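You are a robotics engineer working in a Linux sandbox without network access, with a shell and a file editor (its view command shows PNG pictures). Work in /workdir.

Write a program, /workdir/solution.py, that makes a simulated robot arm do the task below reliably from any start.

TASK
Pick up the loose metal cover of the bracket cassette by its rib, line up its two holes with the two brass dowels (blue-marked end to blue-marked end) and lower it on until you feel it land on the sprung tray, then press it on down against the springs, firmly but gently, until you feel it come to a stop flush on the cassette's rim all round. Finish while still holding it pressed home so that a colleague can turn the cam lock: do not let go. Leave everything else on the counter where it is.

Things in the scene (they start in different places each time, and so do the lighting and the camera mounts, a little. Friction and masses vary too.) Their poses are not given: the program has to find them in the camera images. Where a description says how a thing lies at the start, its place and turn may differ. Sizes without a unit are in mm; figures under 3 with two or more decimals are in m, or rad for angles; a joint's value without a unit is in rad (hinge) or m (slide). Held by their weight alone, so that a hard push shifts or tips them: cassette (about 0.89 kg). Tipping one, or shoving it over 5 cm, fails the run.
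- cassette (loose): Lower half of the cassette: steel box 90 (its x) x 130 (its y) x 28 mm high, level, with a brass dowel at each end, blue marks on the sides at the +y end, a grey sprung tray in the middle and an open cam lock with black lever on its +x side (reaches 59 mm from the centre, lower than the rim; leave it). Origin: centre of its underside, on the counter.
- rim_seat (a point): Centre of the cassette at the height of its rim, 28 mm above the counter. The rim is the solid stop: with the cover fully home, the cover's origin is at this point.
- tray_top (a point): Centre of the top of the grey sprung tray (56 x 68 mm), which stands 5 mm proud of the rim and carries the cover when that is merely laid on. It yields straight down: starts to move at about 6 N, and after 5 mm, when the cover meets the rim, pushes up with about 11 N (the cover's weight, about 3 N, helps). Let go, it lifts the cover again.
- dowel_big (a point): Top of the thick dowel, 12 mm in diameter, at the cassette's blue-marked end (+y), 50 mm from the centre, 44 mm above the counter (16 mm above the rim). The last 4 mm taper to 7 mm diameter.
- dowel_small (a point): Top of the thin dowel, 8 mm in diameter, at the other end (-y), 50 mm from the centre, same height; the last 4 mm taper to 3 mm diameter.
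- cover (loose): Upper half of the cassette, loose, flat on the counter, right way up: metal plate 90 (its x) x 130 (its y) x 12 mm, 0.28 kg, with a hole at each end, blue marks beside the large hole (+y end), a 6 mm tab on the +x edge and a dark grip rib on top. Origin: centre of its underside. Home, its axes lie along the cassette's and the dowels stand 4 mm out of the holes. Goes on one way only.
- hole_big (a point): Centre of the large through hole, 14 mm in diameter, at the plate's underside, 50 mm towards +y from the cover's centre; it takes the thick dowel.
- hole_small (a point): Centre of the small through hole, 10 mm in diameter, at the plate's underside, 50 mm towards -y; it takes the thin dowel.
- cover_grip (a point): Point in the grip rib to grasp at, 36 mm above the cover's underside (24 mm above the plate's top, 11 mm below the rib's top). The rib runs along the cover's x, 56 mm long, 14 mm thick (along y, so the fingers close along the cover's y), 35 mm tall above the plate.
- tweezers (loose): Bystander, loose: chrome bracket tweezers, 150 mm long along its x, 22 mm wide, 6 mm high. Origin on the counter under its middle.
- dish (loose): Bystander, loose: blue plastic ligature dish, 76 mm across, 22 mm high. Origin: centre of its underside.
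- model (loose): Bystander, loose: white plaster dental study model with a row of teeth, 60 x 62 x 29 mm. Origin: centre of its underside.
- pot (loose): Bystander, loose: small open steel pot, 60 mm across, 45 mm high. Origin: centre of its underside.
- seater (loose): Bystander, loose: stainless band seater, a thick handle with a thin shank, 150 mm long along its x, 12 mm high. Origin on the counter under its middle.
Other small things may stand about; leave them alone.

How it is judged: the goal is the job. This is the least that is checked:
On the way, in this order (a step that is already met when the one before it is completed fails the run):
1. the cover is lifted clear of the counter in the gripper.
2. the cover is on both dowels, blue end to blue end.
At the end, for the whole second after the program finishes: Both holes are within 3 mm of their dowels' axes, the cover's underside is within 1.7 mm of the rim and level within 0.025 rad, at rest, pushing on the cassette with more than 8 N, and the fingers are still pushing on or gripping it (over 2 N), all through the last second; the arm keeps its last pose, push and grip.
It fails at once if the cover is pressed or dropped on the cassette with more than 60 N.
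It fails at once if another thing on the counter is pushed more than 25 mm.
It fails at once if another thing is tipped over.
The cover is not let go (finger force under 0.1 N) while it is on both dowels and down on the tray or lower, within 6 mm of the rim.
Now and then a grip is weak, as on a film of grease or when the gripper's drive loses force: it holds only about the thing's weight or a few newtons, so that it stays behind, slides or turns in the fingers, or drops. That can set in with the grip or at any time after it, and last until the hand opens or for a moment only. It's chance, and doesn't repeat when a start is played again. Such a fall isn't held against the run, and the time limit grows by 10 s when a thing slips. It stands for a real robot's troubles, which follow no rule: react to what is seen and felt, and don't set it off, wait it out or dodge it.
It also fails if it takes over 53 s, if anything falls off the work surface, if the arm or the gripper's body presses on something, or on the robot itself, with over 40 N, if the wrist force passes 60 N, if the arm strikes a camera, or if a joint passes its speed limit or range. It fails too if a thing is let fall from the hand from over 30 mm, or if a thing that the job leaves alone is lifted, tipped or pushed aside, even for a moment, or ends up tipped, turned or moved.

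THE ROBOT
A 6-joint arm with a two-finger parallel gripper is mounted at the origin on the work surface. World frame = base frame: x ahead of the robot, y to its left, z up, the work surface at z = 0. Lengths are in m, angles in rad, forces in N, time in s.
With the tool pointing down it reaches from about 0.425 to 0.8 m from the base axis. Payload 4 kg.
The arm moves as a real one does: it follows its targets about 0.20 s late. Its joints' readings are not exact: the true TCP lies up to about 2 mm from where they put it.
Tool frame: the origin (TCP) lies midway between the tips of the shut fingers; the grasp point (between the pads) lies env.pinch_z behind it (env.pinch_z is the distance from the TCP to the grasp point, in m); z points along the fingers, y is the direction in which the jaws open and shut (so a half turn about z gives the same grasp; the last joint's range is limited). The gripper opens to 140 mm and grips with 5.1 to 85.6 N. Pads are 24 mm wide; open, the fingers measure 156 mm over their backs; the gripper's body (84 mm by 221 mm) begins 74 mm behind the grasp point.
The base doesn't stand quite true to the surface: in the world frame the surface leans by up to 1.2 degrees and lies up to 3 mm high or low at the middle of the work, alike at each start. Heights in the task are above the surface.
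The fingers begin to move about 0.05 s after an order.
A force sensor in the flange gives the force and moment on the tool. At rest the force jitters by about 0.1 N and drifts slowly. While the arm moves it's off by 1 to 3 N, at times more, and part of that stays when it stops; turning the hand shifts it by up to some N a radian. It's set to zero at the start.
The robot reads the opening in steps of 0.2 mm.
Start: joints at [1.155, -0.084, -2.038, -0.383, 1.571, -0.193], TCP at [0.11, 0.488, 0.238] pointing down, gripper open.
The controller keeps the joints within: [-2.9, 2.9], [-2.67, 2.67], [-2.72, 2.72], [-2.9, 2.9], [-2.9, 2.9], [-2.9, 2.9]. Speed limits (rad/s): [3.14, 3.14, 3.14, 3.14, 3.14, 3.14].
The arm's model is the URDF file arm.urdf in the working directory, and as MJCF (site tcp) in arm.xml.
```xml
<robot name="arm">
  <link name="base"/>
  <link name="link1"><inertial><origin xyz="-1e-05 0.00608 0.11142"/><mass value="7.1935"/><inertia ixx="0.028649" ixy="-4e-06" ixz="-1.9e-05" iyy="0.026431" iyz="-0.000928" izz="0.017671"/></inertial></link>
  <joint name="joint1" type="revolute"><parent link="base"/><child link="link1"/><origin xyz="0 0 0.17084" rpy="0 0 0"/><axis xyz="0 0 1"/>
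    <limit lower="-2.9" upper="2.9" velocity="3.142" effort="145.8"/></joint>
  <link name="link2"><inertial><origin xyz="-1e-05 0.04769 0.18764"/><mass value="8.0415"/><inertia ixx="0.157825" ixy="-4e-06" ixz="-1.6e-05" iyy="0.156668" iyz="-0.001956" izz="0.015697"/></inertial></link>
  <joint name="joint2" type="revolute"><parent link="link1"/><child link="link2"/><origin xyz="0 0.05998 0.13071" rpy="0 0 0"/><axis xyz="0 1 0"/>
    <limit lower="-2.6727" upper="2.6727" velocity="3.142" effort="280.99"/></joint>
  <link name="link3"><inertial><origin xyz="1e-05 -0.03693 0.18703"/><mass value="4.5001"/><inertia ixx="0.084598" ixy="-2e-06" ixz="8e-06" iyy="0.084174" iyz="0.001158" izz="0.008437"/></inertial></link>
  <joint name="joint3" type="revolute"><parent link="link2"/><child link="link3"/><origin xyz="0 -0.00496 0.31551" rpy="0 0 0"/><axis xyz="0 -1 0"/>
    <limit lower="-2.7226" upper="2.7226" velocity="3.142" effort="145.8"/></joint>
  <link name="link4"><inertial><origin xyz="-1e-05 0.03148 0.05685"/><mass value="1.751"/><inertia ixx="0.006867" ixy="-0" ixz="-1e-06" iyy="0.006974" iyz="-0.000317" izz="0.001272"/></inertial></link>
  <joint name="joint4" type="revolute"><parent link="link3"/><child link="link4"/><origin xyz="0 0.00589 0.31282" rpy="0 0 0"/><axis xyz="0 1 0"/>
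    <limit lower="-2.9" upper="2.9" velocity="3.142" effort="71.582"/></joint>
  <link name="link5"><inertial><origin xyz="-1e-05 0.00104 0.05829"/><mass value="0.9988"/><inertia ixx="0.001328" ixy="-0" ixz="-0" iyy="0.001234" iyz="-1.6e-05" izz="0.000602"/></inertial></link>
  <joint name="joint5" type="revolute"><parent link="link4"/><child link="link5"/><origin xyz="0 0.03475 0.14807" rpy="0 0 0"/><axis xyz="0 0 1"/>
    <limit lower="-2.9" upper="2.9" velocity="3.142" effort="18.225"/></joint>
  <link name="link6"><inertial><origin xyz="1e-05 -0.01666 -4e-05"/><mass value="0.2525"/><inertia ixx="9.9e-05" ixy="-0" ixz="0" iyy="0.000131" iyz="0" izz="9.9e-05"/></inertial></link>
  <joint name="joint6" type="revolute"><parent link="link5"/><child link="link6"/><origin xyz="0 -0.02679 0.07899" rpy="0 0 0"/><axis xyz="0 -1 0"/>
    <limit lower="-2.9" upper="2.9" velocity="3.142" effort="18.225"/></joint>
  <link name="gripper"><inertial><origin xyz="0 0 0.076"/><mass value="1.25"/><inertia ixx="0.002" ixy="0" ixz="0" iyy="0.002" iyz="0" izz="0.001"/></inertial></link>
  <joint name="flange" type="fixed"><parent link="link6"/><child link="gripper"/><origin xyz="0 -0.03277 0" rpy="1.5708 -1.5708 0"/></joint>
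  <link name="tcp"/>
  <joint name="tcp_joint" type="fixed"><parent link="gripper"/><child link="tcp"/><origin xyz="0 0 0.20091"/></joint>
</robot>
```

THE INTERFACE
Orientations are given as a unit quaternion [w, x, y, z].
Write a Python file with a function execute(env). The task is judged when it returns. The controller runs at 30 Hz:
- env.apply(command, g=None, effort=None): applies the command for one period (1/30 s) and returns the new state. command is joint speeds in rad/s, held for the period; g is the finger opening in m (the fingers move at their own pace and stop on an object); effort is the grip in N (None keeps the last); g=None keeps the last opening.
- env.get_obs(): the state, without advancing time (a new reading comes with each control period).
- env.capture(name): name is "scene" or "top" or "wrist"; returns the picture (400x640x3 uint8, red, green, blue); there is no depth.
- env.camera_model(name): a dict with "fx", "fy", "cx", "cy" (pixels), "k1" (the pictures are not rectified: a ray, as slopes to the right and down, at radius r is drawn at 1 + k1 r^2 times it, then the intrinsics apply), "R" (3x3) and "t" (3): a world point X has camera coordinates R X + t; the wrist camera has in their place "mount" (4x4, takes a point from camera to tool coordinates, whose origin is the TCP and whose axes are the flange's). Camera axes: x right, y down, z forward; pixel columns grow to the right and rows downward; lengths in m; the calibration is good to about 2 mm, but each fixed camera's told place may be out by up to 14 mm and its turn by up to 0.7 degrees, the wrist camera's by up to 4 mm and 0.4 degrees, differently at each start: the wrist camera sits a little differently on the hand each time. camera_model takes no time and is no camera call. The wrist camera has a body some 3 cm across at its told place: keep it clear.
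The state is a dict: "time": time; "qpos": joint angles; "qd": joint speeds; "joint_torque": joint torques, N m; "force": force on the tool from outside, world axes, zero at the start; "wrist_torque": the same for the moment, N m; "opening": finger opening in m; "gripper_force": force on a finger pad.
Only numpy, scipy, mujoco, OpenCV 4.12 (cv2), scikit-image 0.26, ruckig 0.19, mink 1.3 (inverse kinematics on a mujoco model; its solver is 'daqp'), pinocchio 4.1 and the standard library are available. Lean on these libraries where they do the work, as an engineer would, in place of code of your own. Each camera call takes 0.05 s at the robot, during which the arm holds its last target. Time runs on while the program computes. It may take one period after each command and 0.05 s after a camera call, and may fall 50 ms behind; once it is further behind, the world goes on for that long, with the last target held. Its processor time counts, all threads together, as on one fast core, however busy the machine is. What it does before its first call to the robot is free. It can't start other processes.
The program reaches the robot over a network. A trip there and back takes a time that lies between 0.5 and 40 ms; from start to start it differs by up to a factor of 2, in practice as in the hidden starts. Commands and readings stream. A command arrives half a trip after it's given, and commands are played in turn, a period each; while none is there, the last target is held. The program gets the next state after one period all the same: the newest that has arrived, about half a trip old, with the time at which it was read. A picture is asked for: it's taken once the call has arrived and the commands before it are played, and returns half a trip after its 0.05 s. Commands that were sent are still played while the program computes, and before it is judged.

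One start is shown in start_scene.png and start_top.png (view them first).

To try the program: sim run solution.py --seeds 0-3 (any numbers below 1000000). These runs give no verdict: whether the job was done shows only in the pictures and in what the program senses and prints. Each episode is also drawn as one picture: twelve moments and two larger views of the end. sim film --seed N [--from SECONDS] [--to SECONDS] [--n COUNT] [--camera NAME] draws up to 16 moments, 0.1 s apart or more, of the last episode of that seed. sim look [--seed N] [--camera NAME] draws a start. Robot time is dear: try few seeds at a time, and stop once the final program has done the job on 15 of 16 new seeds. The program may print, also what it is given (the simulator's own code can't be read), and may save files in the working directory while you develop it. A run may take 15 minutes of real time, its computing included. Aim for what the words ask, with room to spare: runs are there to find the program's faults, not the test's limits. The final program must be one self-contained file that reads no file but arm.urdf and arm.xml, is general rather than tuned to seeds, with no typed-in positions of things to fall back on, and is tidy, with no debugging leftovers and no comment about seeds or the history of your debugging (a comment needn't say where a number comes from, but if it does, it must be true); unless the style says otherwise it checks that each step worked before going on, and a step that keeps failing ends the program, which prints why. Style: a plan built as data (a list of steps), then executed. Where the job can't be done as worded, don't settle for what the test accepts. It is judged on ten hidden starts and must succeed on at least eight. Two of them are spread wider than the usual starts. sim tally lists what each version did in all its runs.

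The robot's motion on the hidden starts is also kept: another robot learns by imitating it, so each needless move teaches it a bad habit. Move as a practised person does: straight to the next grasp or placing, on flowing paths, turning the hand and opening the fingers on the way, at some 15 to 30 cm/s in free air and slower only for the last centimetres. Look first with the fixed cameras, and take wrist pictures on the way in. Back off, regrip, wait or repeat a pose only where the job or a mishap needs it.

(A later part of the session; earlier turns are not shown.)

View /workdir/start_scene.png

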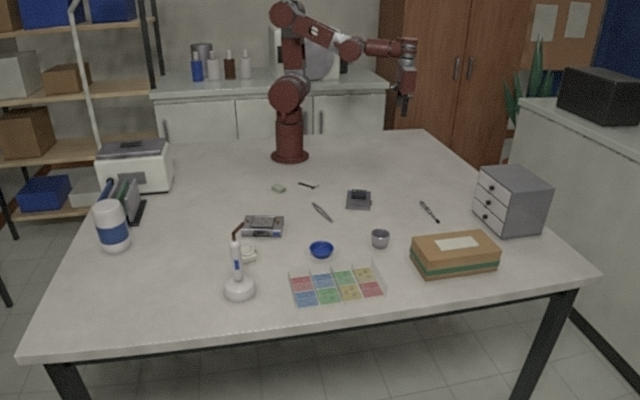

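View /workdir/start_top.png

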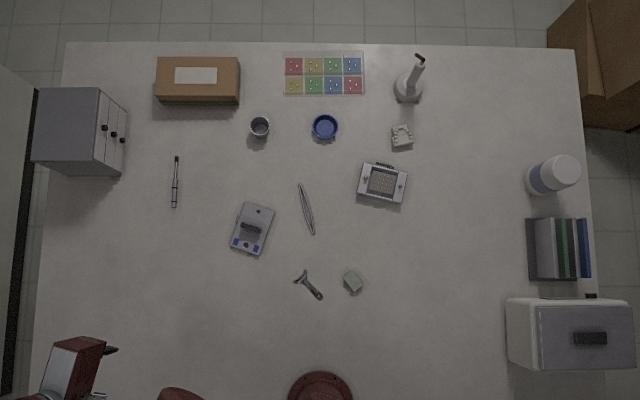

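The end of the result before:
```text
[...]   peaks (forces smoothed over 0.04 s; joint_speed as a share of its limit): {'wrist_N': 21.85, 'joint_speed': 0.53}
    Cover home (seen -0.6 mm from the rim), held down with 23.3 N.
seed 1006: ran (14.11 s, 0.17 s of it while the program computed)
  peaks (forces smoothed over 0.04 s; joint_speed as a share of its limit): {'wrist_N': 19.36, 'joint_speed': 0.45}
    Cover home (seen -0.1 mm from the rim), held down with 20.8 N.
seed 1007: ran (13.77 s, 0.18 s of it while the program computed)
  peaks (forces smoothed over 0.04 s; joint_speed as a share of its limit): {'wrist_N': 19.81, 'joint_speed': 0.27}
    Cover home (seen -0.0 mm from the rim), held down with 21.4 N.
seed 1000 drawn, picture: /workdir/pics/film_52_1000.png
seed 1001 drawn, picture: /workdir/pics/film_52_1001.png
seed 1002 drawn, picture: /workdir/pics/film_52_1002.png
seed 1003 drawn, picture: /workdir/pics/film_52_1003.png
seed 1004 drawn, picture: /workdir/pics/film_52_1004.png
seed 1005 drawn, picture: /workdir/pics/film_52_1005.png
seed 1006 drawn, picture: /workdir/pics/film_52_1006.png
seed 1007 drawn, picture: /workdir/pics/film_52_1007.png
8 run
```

```bash
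cd /workdir; sim run solution.py --seeds 1008-1015 | grep -v -e printed -e drawn; python -c "
import cv2,glob,numpy as np
F=[glob.glob(f'pics/film_*_{s}.png')[0] for s in range(1000,1016)];I=[cv2.imread(f)[675:] for f in F]
I=[np.hstack([i[130:350,110:420],cv2.resize(i[60:400,700:1180],(310,220),interpolation=cv2.INTER_AREA)]) for i in I]+[np.zeros((220,620,3),np.uint8)]*2
cv2.imwrite('m.png',np.vstack([np.hstack(I[i:i+3]) for i in range(0,18,3)]))"
```

View /workdir/m.png

```text
seed 1008: ran (16.1 s, 0.19 s of it while the program computed)
  peaks (forces smoothed over 0.04 s; joint_speed as a share of its limit): {'wrist_N': 17.53, 'joint_speed': 0.33}
    Cover home (seen -0.2 mm from the rim), held down with 19.7 N.
seed 1009: ran (11.88 s, 0.18 s of it while the program computed)
  peaks (forces smoothed over 0.04 s; joint_speed as a share of its limit): {'wrist_N': 20.53, 'joint_speed': 0.25}
    Cover home (seen 0.5 mm from the rim), held down with 22.2 N.
seed 1010: ran (13.12 s, 0.19 s of it while the program computed)
  peaks (forces smoothed over 0.04 s; joint_speed as a share of its limit): {'wrist_N': 17.17, 'joint_speed': 0.45}
    Cover home (seen 0.0 mm from the rim), held down with 19.5 N.
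seed 1011: ran (13.65 s, 0.19 s of it while the program computed)
  peaks (forces smoothed over 0.04 s; joint_speed as a share of its limit): {'wrist_N': 20.55, 'joint_speed': 0.49}
    Cover home (seen -0.7 mm from the rim), held down with 21.7 N.
seed 1012: ran (12.36 s, 0.17 s of it while the program computed)
  peaks (forces smoothed over 0.04 s; joint_speed as a share of its limit): {'wrist_N': 20.08, 'joint_speed': 0.43}
    Cover home (seen -0.1 mm from the rim), held down with 21.9 N.
seed 1013: ran (12.33 s, 0.17 s of it while the program computed)
  peaks (forces smoothed over 0.04 s; joint_speed as a share of its limit): {'wrist_N': 18.06, 'joint_speed': 0.23}
    Cover home (seen -0.2 mm from the rim), held down with 19.7 N.
seed 1014: ran (12.71 s, 0.17 s of it while the program computed)
  peaks (forces smoothed over 0.04 s; joint_speed as a share of its limit): {'wrist_N': 20.37, 'joint_speed': 0.29}
    Cover home (seen -0.6 mm from the rim), held down with 22.4 N.
seed 1015: ran (13.35 s, 0.17 s of it while the program computed)
  peaks (forces smoothed over 0.04 s; joint_speed as a share of its limit): {'wrist_N': 21.69, 'joint_speed': 0.21}
    Cover home (seen -0.2 mm from the rim), held down with 22.8 N.
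8 run
```

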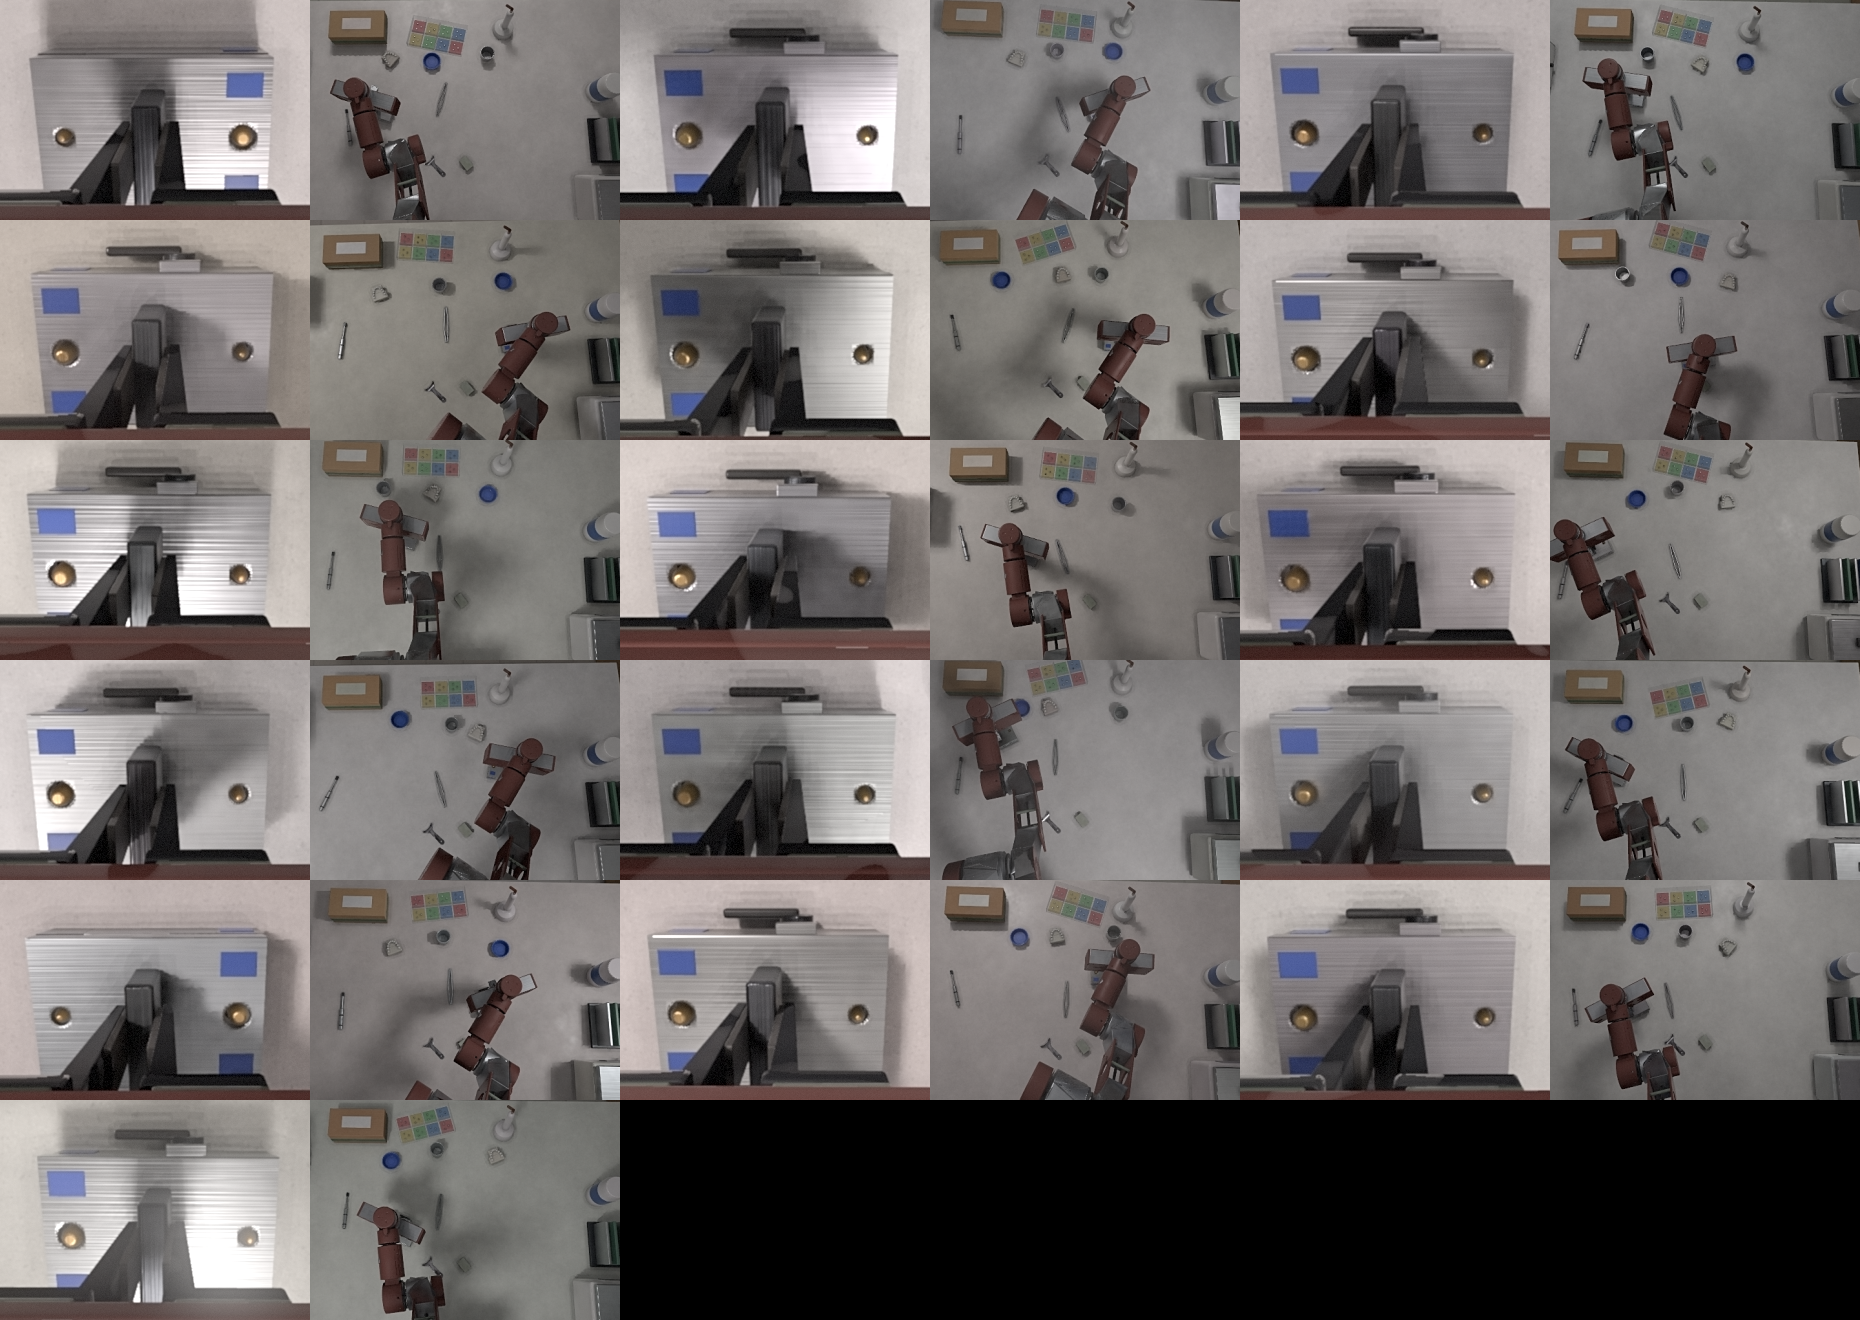

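```bash
cd /workdir; sim film --seed 1008 --from 9 --n 12 --camera wrist; sim tally; sed -n '1,/the arm$/p' solution.py; mkdir -p scratch; mv an?.py p?.py part?.py t?.py f?.py dev*.py hooks.py ed.py lg.py pv.py sp.py d scratch/; cp "$(ls -t pics/*.png | head -1)" scratch/last.png; rm -rf m.png __pycache__; ls
```

View /workdir/scratch/last.png

```text
picture: /workdir/pics/part_0_1008.png
version 1, p0.py: 1 runs, on seeds 0; peak wrist force 0 N, highest fall 0 mm, largest shift of a thing to be left alone 0 mm
version 2, p1.py: 1 runs, on seeds 0; peak wrist force 5 N, highest fall 0 mm, largest shift of a thing to be left alone 0 mm
version 3, p2.py: 14 runs, on seeds 1-14; peak wrist force 0 N, highest fall 0 mm, largest shift of a thing to be left alone 0 mm
version 4, dev.py: 1 runs, on seeds 0; peak wrist force 16 N, highest fall 0 mm, largest shift of a thing to be left alone 0 mm
version 5, dev.py: 6 runs, on seeds 1-6; peak wrist force 24 N, highest fall 4 mm, largest shift of a thing to be left alone 0 mm
version 6, dev.py: 6 runs, on seeds 5,7-11; peak wrist force 21 N, highest fall 0 mm, largest shift of a thing to be left alone 0 mm
version 7, devf.py: 4 runs, on seeds 1-4; peak wrist force 21 N, highest fall 40 mm, largest shift of a thing to be left alone 1 mm
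version 8, devf.py: 3 runs, on seeds 1-3; peak wrist force 21 N, highest fall 6 mm, largest shift of a thing to be left alone 0 mm
version 9, dev.py: 8 runs, on seeds 20-27; peak wrist force 23 N, highest fall 0 mm, largest shift of a thing to be left alone 0 mm
version 10, solution.py as it stands: 16 runs, on seeds 1000-1015; peak wrist force 22 N, highest fall 0 mm, largest shift of a thing to be left alone 0 mm
"""Fit the cover on the bracket cassette and hold it pressed home.

The top camera finds both parts roughly. Wrist pictures taken on the way in fix
the cover, then the cassette and the cover in the hand together, so that errors
of the camera mount cancel. The last centimetres go by feel. PLAN, at the end of
the file, lists the steps. Units are m, rad, N and s; poses are 4x4 matrices.
"""
from collections import Counter, deque, namedtuple
from copy import copy
from itertools import permutations, starmap

import cv2
import mink
import mujoco
import numpy as np
import ruckig
from scipy.interpolate import CubicHermiteSpline
from scipy.spatial.transform import Rotation

cv2.setNumThreads(1)

# The parts, each in its own frame.
HALF_X, HALF_Y = 0.045, 0.065
PLATE_TOP, GRIP_HEIGHT, RIB_TOP = 0.012, 0.036, 0.047
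RIB_HALF_X, RIB_HALF_Y = 0.028, 0.007
HOLES = ((0.050, 0.007), (-0.050, 0.005))  # y, radius
HOLE_BEVEL = 0.0007  # the holes look this much wider at the top
MARK_X, MARK_Y, MARK_HALF_X, MARK_HALF_Y = 0.030, 0.050, 0.007, 0.010
MARKS = np.array([(MARK_X, MARK_Y, PLATE_TOP), (-MARK_X, MARK_Y, PLATE_TOP)])
RIM, TRAY_TOP, DOWEL_TOP = 0.028, 0.033, 0.044
TRAY_PADS = np.array([(0.012 * i, 0.012 * j, TRAY_TOP)
                      for i in (-1.5, -0.5, 0.5, 1.5) for j in range(-2, 3)])
DOWELS = np.array([(0.0, y, 0.038) for y, _ in HOLES])  # middle of what is seen of each

# Limits of warmth (red less blue, over brightness), tried in turn to suit the light.
BLUE_LIMITS, BRASS_LIMITS = (-0.07, -0.11, -0.04), (0.055, 0.035, 0.085)
WORK_AREA = ((0.25, -0.55), (0.90, 0.55))  # corners of the part of the counter that is searched


class StepFailed(Exception):
    """A step's check did not pass; remedy names an entry of REMEDIES."""

    def __init__(self, reason, remedy):
        super().__init__(reason)
        self.remedy = remedy


# ---------------------------------------------------------------- geometry

def pose(position=(0, 0, 0), turn=(0, 0, 0)):
    matrix = np.eye(4)
    matrix[:3, :3] = Rotation.from_rotvec(turn).as_matrix()
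    matrix[:3, 3] = position
    return matrix


def carried(frame, points):
    return np.asarray(points) @ frame[:3, :3].T + frame[:3, 3]


def nudged(frame, change):
    """The frame shifted, and turned about its own origin, along its parent's axes."""
    result = pose(frame[:3, 3] + change[:3], change[3:])
    result[:3, :3] = result[:3, :3] @ frame[:3, :3]
    return result


def change_between(start, end):
    """The change for which nudged(start, change) is end."""
    turn = Rotation.from_matrix(end[:3, :3] @ start[:3, :3].T).as_rotvec()
    return np.r_[end[:3, 3] - start[:3, 3], turn]


def tilt_of(frame):
    return float(np.arccos(min(1.0, abs(frame[2, 2]))))


def raised(frame, height):
    return pose((0, 0, height)) @ frame


def uncertainty(*deviations):
    return np.diag(np.square(deviations))


def wrapped(angle):
    return (angle + np.pi) % (2 * np.pi) - np.pi


def rectangle(x, y, half_x, half_y, z):
    return np.array([(x + i * half_x, y + j * half_y, z)
                     for i, j in ((1, -1), (1, 1), (-1, 1), (-1, -1))])


# ---------------------------------------------------------------- pictures

class View:
    """A picture with the camera's pose in some reference frame."""

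    def __init__(self, image, lens, camera, clear=None):
        self.image, self.lens, self.camera = image, lens, camera
        self.clear = np.ones(image.shape[:2], bool) if clear is None else clear
        self.to_camera = np.linalg.inv(camera)
        self.focal = np.array([lens["fx"], lens["fy"]])
        self.centre = np.array([lens["cx"], lens["cy"]])
        red, green, blue = cv2.split(cv2.GaussianBlur(image.astype(np.float32), (0, 0), 0.6))
        self.grey = (red + green + blue) / 3
        warmth = (red - blue) / (3 * self.grey + 30)
        self.warmth = warmth - np.median(warmth[::8, ::8][self.clear[::8, ::8]])
        self.blueness = blue - red

    def placed(self, frame):
        """The same picture, referred to the parent of the frame it is referred to now."""
        view = copy(self)
        view.camera = frame @ self.camera
        view.to_camera = np.linalg.inv(view.camera)
        return view

    def project(self, points):
        local = carried(self.to_camera, points)
        slope = local[:, :2] / np.maximum(local[:, 2:], 1e-3)
        spread = 1 + self.lens["k1"] * np.minimum((slope ** 2).sum(1, keepdims=True), 3.0)
        return slope * spread * self.focal + self.centre

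    def on_plane(self, pixels, height):
        drawn = slope = (np.reshape(pixels, (-1, 2)) - self.centre) / self.focal
        for _ in range(6):
            slope = drawn / (1 + self.lens["k1"] * (slope ** 2).sum(1, keepdims=True))
        rays = np.c_[slope, np.ones(len(slope))] @ self.camera[:3, :3].T
        eye = self.camera[:3, 3]
        return eye + rays * (height - eye[2]) / rays[:, 2:]

    def sees(self, pixels):
        column, row = np.rint(pixels).astype(int).T
        rows, columns = self.clear.shape
        inside = (column > 2) & (column < columns - 3) & (row > 2) & (row < rows - 3)
        return inside & self.clear[row.clip(0, rows - 1), column.clip(0, columns - 1)]

    def blobs(self, mask, weight, height):
        """Weighted centres (pixels) and areas (on a level plane) of the mask's patches."""
        count, labels, stats, _ = cv2.connectedComponentsWithStats((mask & self.clear).astype(np.uint8))
        centres, sizes = [], []
        for label in range(1, count):
            left, top, width, tall, size = stats[label]
            if size < 5 or size > 4000:
                continue
            left, top = max(left - 1, 0), max(top - 1, 0)
            box = np.s_[top:top + tall + 2, left:left + width + 2]
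            patch = cv2.dilate((labels[box] == label).astype(np.float32), None)
            moments = cv2.moments(patch * np.maximum(weight[box], 1e-3))
            centres.append((left + moments["m10"] / moments["m00"], top + moments["m01"] / moments["m00"]))
            sizes.append(size)
        centres = np.reshape(centres, (-1, 2))
        here, right, below = (self.on_plane(centres + step, height) for step in ((0, 0), (1, 0), (0, 1)))
        return centres, np.array(sizes) * np.linalg.norm(np.cross(right - here, below - here), axis=1)


def hand_mask(lens, shape, opening):
    """True where the wrist camera looks past the fingers and the gripper's body."""
    view = View(np.zeros((8, 8, 3), np.uint8), lens, lens["mount"])
    mask = np.ones(shape, np.uint8)
    for side in (1, -1):
        middle = side * (opening / 2 + 0.005)
        finger = np.r_[rectangle(0, middle, 0.013, 0.007, 0.0), rectangle(0, middle, 0.012, 0.009, -0.07)]
        cv2.fillConvexPoly(mask, cv2.convexHull(np.rint(view.project(finger)).astype(np.int32)), 0)
    mask[int(lens["cy"] + 0.26 * lens["fy"]):] = 0
    return mask.astype(bool)


def sample(channel, pixels):
    grid = np.asarray(pixels, np.float32)
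    values = cv2.remap(channel, grid.reshape(len(grid), -1, 2), None, cv2.INTER_LINEAR,
                       borderMode=cv2.BORDER_REPLICATE)
    return values.reshape(grid.shape[:-1])


def first_found(finder, view, limits, *hints):
    """What the finder sees with the first colour limit that works, or None."""
    poses = (finder(view, limit, *hints) for limit in limits)
    return next((found for found in poses if found is not None), None)


def adjust(view, frame, points, pixels, normals, noise, prior, covariance):
    """Robust Gauss-Newton fit of a frame so that its points meet the pixels along the normals.

    Returns the frame and the misses in pixels.
    """
    stiffness = np.linalg.inv(covariance)
    for _ in range(3):
        placed = carried(frame, points)
        drawn = view.project(placed)
        miss = ((pixels - drawn) * normals).sum(1)
        slope = np.stack([((view.project(placed + 1e-5 * axis) - drawn) * normals).sum(1) / 1e-5
                          for axis in np.eye(3)], axis=1)
        jacobian = np.c_[slope, np.cross(placed - frame[:3, 3], slope)]
        scale = np.maximum(noise, 1.5 * np.median(np.abs(miss)))
        weighted = jacobian.T / (scale ** 2 + (miss / 1.5) ** 2)
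        information = weighted @ jacobian + stiffness
        pull = weighted @ miss + stiffness @ change_between(frame, prior)
        frame = nudged(frame, np.linalg.solve(information, pull))
    return frame, miss


# ---------------------------------------------------------------- finding the cover

def cover_outline():
    """Points on the cover's edges, their outward directions and the kind of each edge."""
    rows = []

    def add_rectangle(corners, kind, spacing):
        for start, end in zip(corners, np.roll(corners, -1, axis=0)):
            length = np.linalg.norm(end - start)
            outward = np.cross(end - start, (0, 0, 1)) / length
            for along in np.linspace(0.002, length - 0.002, int(length / spacing)):
                rows.append((start + (end - start) * along / length, outward, kind))

    for x, y, _ in MARKS:
        add_rectangle(rectangle(x, y, MARK_HALF_X, MARK_HALF_Y, PLATE_TOP), "mark", 0.0025)
    add_rectangle(rectangle(0, 0, HALF_X - 0.0003, HALF_Y - 0.0003, PLATE_TOP), "plate", 0.005)
    add_rectangle(rectangle(0, 0, RIB_HALF_X - 0.0003, RIB_HALF_Y - 0.0003, RIB_TOP), "rib", 0.004)
    for y, radius in HOLES:
        for angle in np.linspace(0, 2 * np.pi, 24, endpoint=False):
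            outward = np.array([np.cos(angle), np.sin(angle), 0])
            rows.append(((0, y, PLATE_TOP) + (radius + HOLE_BEVEL) * outward, outward, "hole"))
    return tuple(np.array(column) for column in zip(*rows))


EDGE_POINTS, EDGE_OUTWARD, EDGE_KIND = cover_outline()
RIB_SPOTS = np.array([(x, 0, z) for x in (-0.018, -0.009, 0, 0.009, 0.018) for z in (0.025, 0.042)])
PLATE_SPOTS = np.array([(x, y, PLATE_TOP) for x in (-0.036, -0.02, 0.02, 0.036) for y in (-0.055, -0.035, 0.03)])


def spot_cover(view, blue, expected=None):
    """Rough pose of the cover from its blue marks and dark rib, or None.

    With an expected pose to give the turn, one mark is enough.
    """
    pixels, areas = view.blobs(view.warmth < blue, -view.warmth, PLATE_TOP)
    share = areas / (4 * MARK_HALF_X * MARK_HALF_Y)
    marks = view.on_plane(pixels[(share > 0.25) & (share < 2.4)], PLATE_TOP)
    marks = marks[((marks[:, :2] > WORK_AREA[0]) & (marks[:, :2] < WORK_AREA[1])).all(1)]
    eye = view.camera[:3, 3]
    from_pairs, from_singles = [], []
    for first, second in permutations(marks, 2):
        across, middle = first - second, (first + second) / 2
        ratio = 2 * MARK_X / np.linalg.norm(across)
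        if 0.8 < ratio < 1.2:
            if eye[2] < 0.6:  # from close by, the marks' spacing also tells their height
                middle = eye + (middle - eye) * ratio
            from_pairs.append(pose(middle, (0, 0, np.arctan2(across[1], across[0]))) @ pose((0, -MARK_Y, -PLATE_TOP)))
    if expected is not None:
        from_singles = [pose(mark - due) @ expected for mark in marks for due in carried(expected, MARKS)]

    def rib_contrast(frame):
        rib, plate = (sample(view.grey, view.project(carried(frame, spots))) for spots in (RIB_SPOTS, PLATE_SPOTS))
        return 1 - np.median(rib) / max(np.percentile(plate, 30), 1)

    for frames in (from_pairs, from_singles):
        best = max(frames, key=rib_contrast, default=None)
        if best is not None and rib_contrast(best) > 0.2:
            return best
    return None


def fit_cover(view, guess, covariance, held=False, start=None):
    """Fit the cover's edges to a wrist picture. Returns the share of edges met, and the pose."""
    frame = guess if start is None else start
    for reach in (8, 5, 3, 2):
        points, outward = carried(frame, EDGE_POINTS), EDGE_OUTWARD @ frame[:3, :3].T
        pixels = view.project(points)
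        # Edges that face the camera blur into their side wall, or into the light through a lifted hole.
        turned_away = ((view.camera[:3, 3] - points) * outward).sum(1) < 0
        use = view.sees(pixels) & (turned_away | np.isin(EDGE_KIND, ("mark",) if held else ("mark", "hole")))
        if held:
            use &= (EDGE_KIND != "rib") & (points[:, 0] > guess[0, 3] - 0.015)  # the hand hides the rest
        if use.sum() < 40:
            return 0.0, frame
        kind, pixels = EDGE_KIND[use], pixels[use]
        along = view.project(points[use] + 1e-4 * np.cross(outward[use], frame[:3, 2])) - pixels
        normals = along[:, ::-1] * (1, -1) / np.linalg.norm(along, axis=1, keepdims=True)
        normals *= np.sign(((view.project(points[use] + 1e-4 * outward[use]) - pixels) * normals).sum(1))[:, None]

        steps = np.arange(-reach - 0.5, reach + 0.6, 0.25)
        lines = pixels[:, None] + steps[:, None] * normals[:, None]
        profile = np.where((kind == "mark")[:, None], -sample(view.blueness, lines), sample(view.grey, lines))
        rise, steps = profile[:, 4:] - profile[:, :-4], steps[2:-2]
        rise[kind == "plate"] = np.abs(rise[kind == "plate"])
        peak = (rise * np.exp(-0.5 * (steps / reach) ** 2)).argmax(1)
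        strength = rise[np.arange(len(peak)), peak]
        crest = np.maximum(rise - 0.6 * strength[:, None], 1e-6) * (np.abs(steps - steps[peak, None]) <= 1.25)
        found = pixels + normals * ((crest * steps).sum(1) / crest.sum(1))[:, None]
        clear = strength > 3
        if clear.sum() < 30:
            return 0.0, frame
        noise = np.where(kind == "mark", 0.3, 0.5)
        frame, miss = adjust(view, frame, EDGE_POINTS[use][clear], found[clear], normals[clear],
                             noise[clear], guess, covariance)
    return (np.abs(miss) < 1.2).sum() / len(kind), frame


def best_fit(fits):
    """The pose of the first good fit, or else of the best fair one, or None."""
    best, best_share = None, 0.6
    for share, frame in fits:
        if share > 0.78:
            return frame
        if share > best_share:
            best, best_share = frame, share
    return best


def locate_cover(view, blue, expected):
    """The loose cover's pose from a wrist picture, or None. It may lie aslant on something."""
    rough = spot_cover(view, blue, expected)
    if rough is None:
        return None
    marks = pose((0, MARK_Y, PLATE_TOP))

    def fit(slant, spread):
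        guess = rough @ marks @ pose(turn=(*slant, 0)) @ np.linalg.inv(marks)
        return fit_cover(view, guess, uncertainty(0.02, 0.02, 0.02, spread, spread, 0.1))

    slants = ((0, 0), (0.15, 0), (-0.15, 0), (0, 0.2), (0, -0.2), (0.3, 0), (-0.3, 0))
    return best_fit(starmap(fit, [((0, 0), 0.002)] + [(slant, 0.15) for slant in slants]))


def locate_held_cover(view, blue, gripped):
    """The cover's pose in a view from the tool frame, or None. It may have slid or swung since it was gripped."""
    pixels, areas = view.blobs(view.warmth < blue, -view.warmth, gripped[2, 3] - PLATE_TOP)
    pixels = pixels[(areas > 100e-6) & (areas < 600e-6)]
    if len(pixels) == 0:
        return None

    def fit(slide, swing, swing_spread):
        guess = nudged(gripped, np.array([0, 0, slide, 0, swing, 0]))
        mark = max(carried(guess, MARKS), key=lambda point: point[0])  # the one on the camera's side
        shifts = view.on_plane(pixels, mark[2]) - mark
        start = pose(shifts[np.linalg.norm(shifts, axis=1).argmin()]) @ guess
        return fit_cover(view, guess, uncertainty(0.01, 0.005, 0.01, 0.004, swing_spread, 0.02), True, start)

    slid = [(slide, 0, 0.005) for slide in (0, 0.006, -0.006, 0.012, -0.012, 0.018)]
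    swung = [(slide, swing, 0.1) for slide in (0, 0.01) for swing in (0.1, -0.1)]
    return best_fit(starmap(fit, slid + swung))


# ---------------------------------------------------------------- finding the cassette

MAP_STEP, TEMPLATE_SIZE = 0.003, 49
MAP_X, MAP_Y = (np.arange(low, high, MAP_STEP) for low, high in zip(*WORK_AREA))
CASSETTE_PATCHES = (  # on the steel box: x, y, half x, half y, (brightness, warmth)
    (0, 0, 0.038, 0.039, (0.25, -0.15)),  # well
    (0, 0, 0.028, 0.034, (0.65, 0.1)),  # tray
    (0, 0, 0.022, 0.028, (0.7, 0.6)),  # brass pads
    (0, 0.050, 0.005, 0.005, (0.7, 1.5)),  # thick dowel
    (0, -0.050, 0.0035, 0.0035, (0.6, 1.0)),  # thin dowel
    (0.054, 0.002, 0.005, 0.025, (0.1, 0.0)))  # cam lock


def detail(layers):
    """Brightness and warmth layers without their noise and slow shading."""
    return cv2.split(cv2.GaussianBlur(layers, (0, 0), 0.8) - cv2.GaussianBlur(layers, (0, 0), 6))


def cassette_template(yaw, shine):
    """The cassette as seen from straight above, its steel shine times as bright as the counter."""
    fine = 3 * TEMPLATE_SIZE
    axis = (np.arange(fine) - (fine - 1) / 2) * MAP_STEP / 3
    x, y = np.meshgrid(axis, axis, indexing="ij")
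    own_x, own_y = x * np.cos(yaw) + y * np.sin(yaw), y * np.cos(yaw) - x * np.sin(yaw)
    layers = np.full((fine, fine, 2), (1, 0), np.float32)
    for mid_x, mid_y, half_x, half_y, look in ((0, 0, HALF_X, HALF_Y, (shine, -0.15)), *CASSETTE_PATCHES):
        layers[(np.abs(own_x - mid_x) < half_x) & (np.abs(own_y - mid_y) < half_y)] = look
    return detail(cv2.resize(layers, (TEMPLATE_SIZE, TEMPLATE_SIZE), interpolation=cv2.INTER_AREA))


COARSE_TEMPLATES = [(yaw, cassette_template(yaw, 0.95)) for yaw in np.radians(np.arange(-180, 180, 12))]
FINE_TEMPLATES = [(yaw, cassette_template(yaw, shine))
                  for yaw in np.radians(np.arange(-180, 180, 3)) for shine in (0.8, 1.25)]


def spot_cassette(view):
    """Rough pose of the cassette in a fixed camera's picture, or None."""
    x, y = np.meshgrid(MAP_X, MAP_Y, indexing="ij")
    pixels = view.project(np.c_[x.ravel(), y.ravel(), np.full(x.size, RIM)]).reshape(*x.shape, 2)
    layers = detail(np.dstack([sample(view.grey, pixels), sample(view.warmth, pixels)]))

    def best_match(box, templates):
        matches = []
        for yaw, template in templates:
            scores = sum(cv2.matchTemplate(layer[box], part, cv2.TM_CCOEFF_NORMED)
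                         for layer, part in zip(layers, template)) / 2
            _, score, _, (column, row) = cv2.minMaxLoc(scores)
            matches.append((score, yaw, row, column))
        return max(matches)

    _, _, row, column = best_match(np.s_[:, :], COARSE_TEMPLATES)
    top, left, span = max(row - 5, 0), max(column - 5, 0), TEMPLATE_SIZE + 10
    score, yaw, row, column = best_match(np.s_[top:top + span, left:left + span], FINE_TEMPLATES)
    if score < 0.5:
        return None
    middle = TEMPLATE_SIZE // 2
    return pose((MAP_X[top + row + middle], MAP_Y[left + column + middle], 0), (0, 0, yaw))


def locate_cassette(view, brass, guess):
    """The cassette's pose from the grid of brass pads on its tray in a wrist picture, or None.

    The dowels tell which pad is which, and by their sizes which end is which.
    """
    height = guess[2, 3] + TRAY_TOP
    pixels, areas = view.blobs(view.warmth > brass, -view.blueness - 0.1 * view.grey, height)
    spots = view.on_plane(pixels, height) @ (1, 1j, 0)
    near = (np.abs(spots - complex(*guess[:2, 3])) < 0.11) & (areas > 8e-6) & (areas < 500e-6)
    pixels, areas, spots = pixels[near], areas[near], spots[near]
    gaps = (spots[:, None] - spots).ravel()
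    gaps = gaps[np.abs(np.abs(gaps) - 0.012) < 0.002]
    if len(gaps) < 16:
        return None
    yaw = np.arctan2(guess[1, 0], guess[0, 0])
    yaw += wrapped(np.angle((gaps ** 4).sum()) - 4 * yaw) / 4
    turned = pose(guess[:3, 3], (0, 0, yaw))
    model = view.on_plane(view.project(carried(turned, np.r_[TRAY_PADS, DOWELS])), height) @ (1, 1j, 0)
    shifts = (spots[:, None] - model[:-2]).ravel()
    distance = np.abs((model + shifts[:, None])[:, :, None] - spots)
    hits = distance.min(2) < np.r_[np.full(len(TRAY_PADS), 0.003), 0.0045, 0.0045]
    best = (hits.sum(1) + 2 * hits[:, -2:].sum(1) - 20 * (distance.min(2) * hits).mean(1)).argmax()
    hit, blob = hits[best], distance[best].argmin(1)
    if not hit[-2:].all() or hit[:-2].sum() < 9:
        return None
    pads, seen = TRAY_PADS[hit[:-2]], blob[:-2][hit[:-2]]
    whole = areas[seen] > 0.7 * np.median(areas[seen])
    pads, seen = pads[whole], seen[whole]

    frame = start = pose((shifts[best].real, shifts[best].imag, 0)) @ turned
    for _ in range(2):
        frame, miss = adjust(view, frame, np.repeat(pads, 2, axis=0), np.repeat(pixels[seen], 2, axis=0),
                             np.tile(np.eye(2), (len(pads), 1)), 0.12, start,
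                             uncertainty(0.03, 0.03, 0.01, 0.01, 0.01, 0.1))
    if np.median(np.abs(miss)) > 0.4:
        return None
    reversed_ends = areas[blob[-1]] > 1.2 * areas[blob[-2]]
    return frame @ pose(turn=(0, 0, np.pi)) if reversed_ends else frame


# ---------------------------------------------------------------- the arm
arm.urdf
arm.xml
pics
scratch
solution.py
start_scene.png
start_top.png
mv: cannot stat 'pv.py': No such file or directory
```

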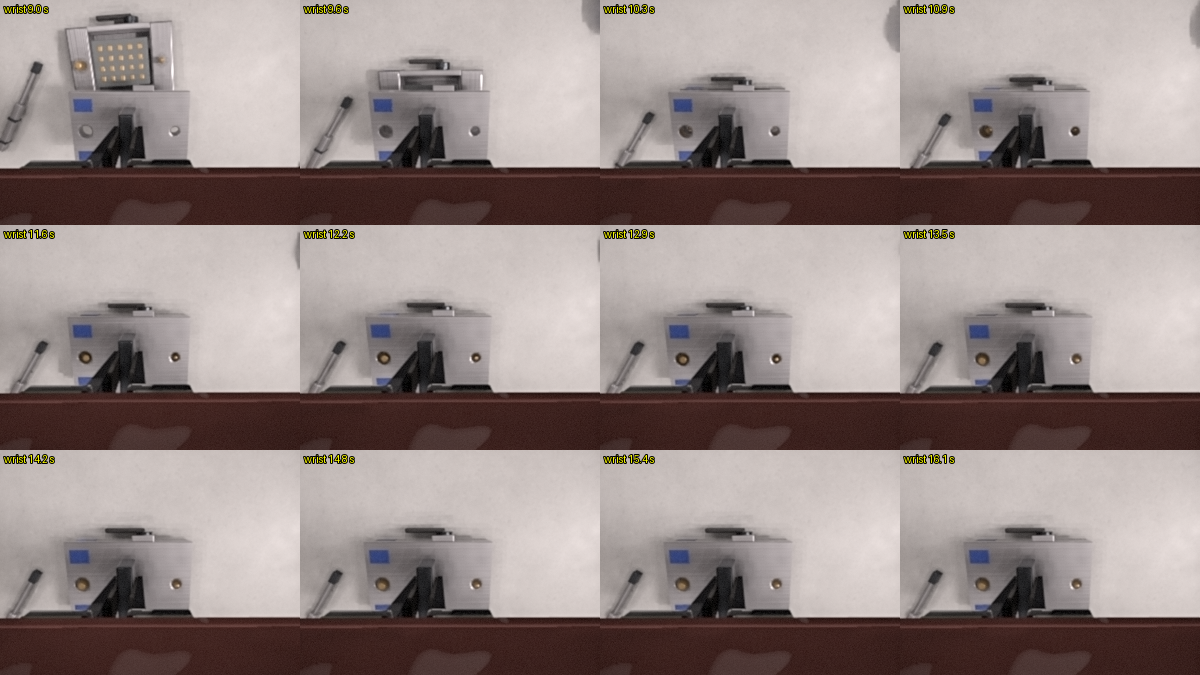

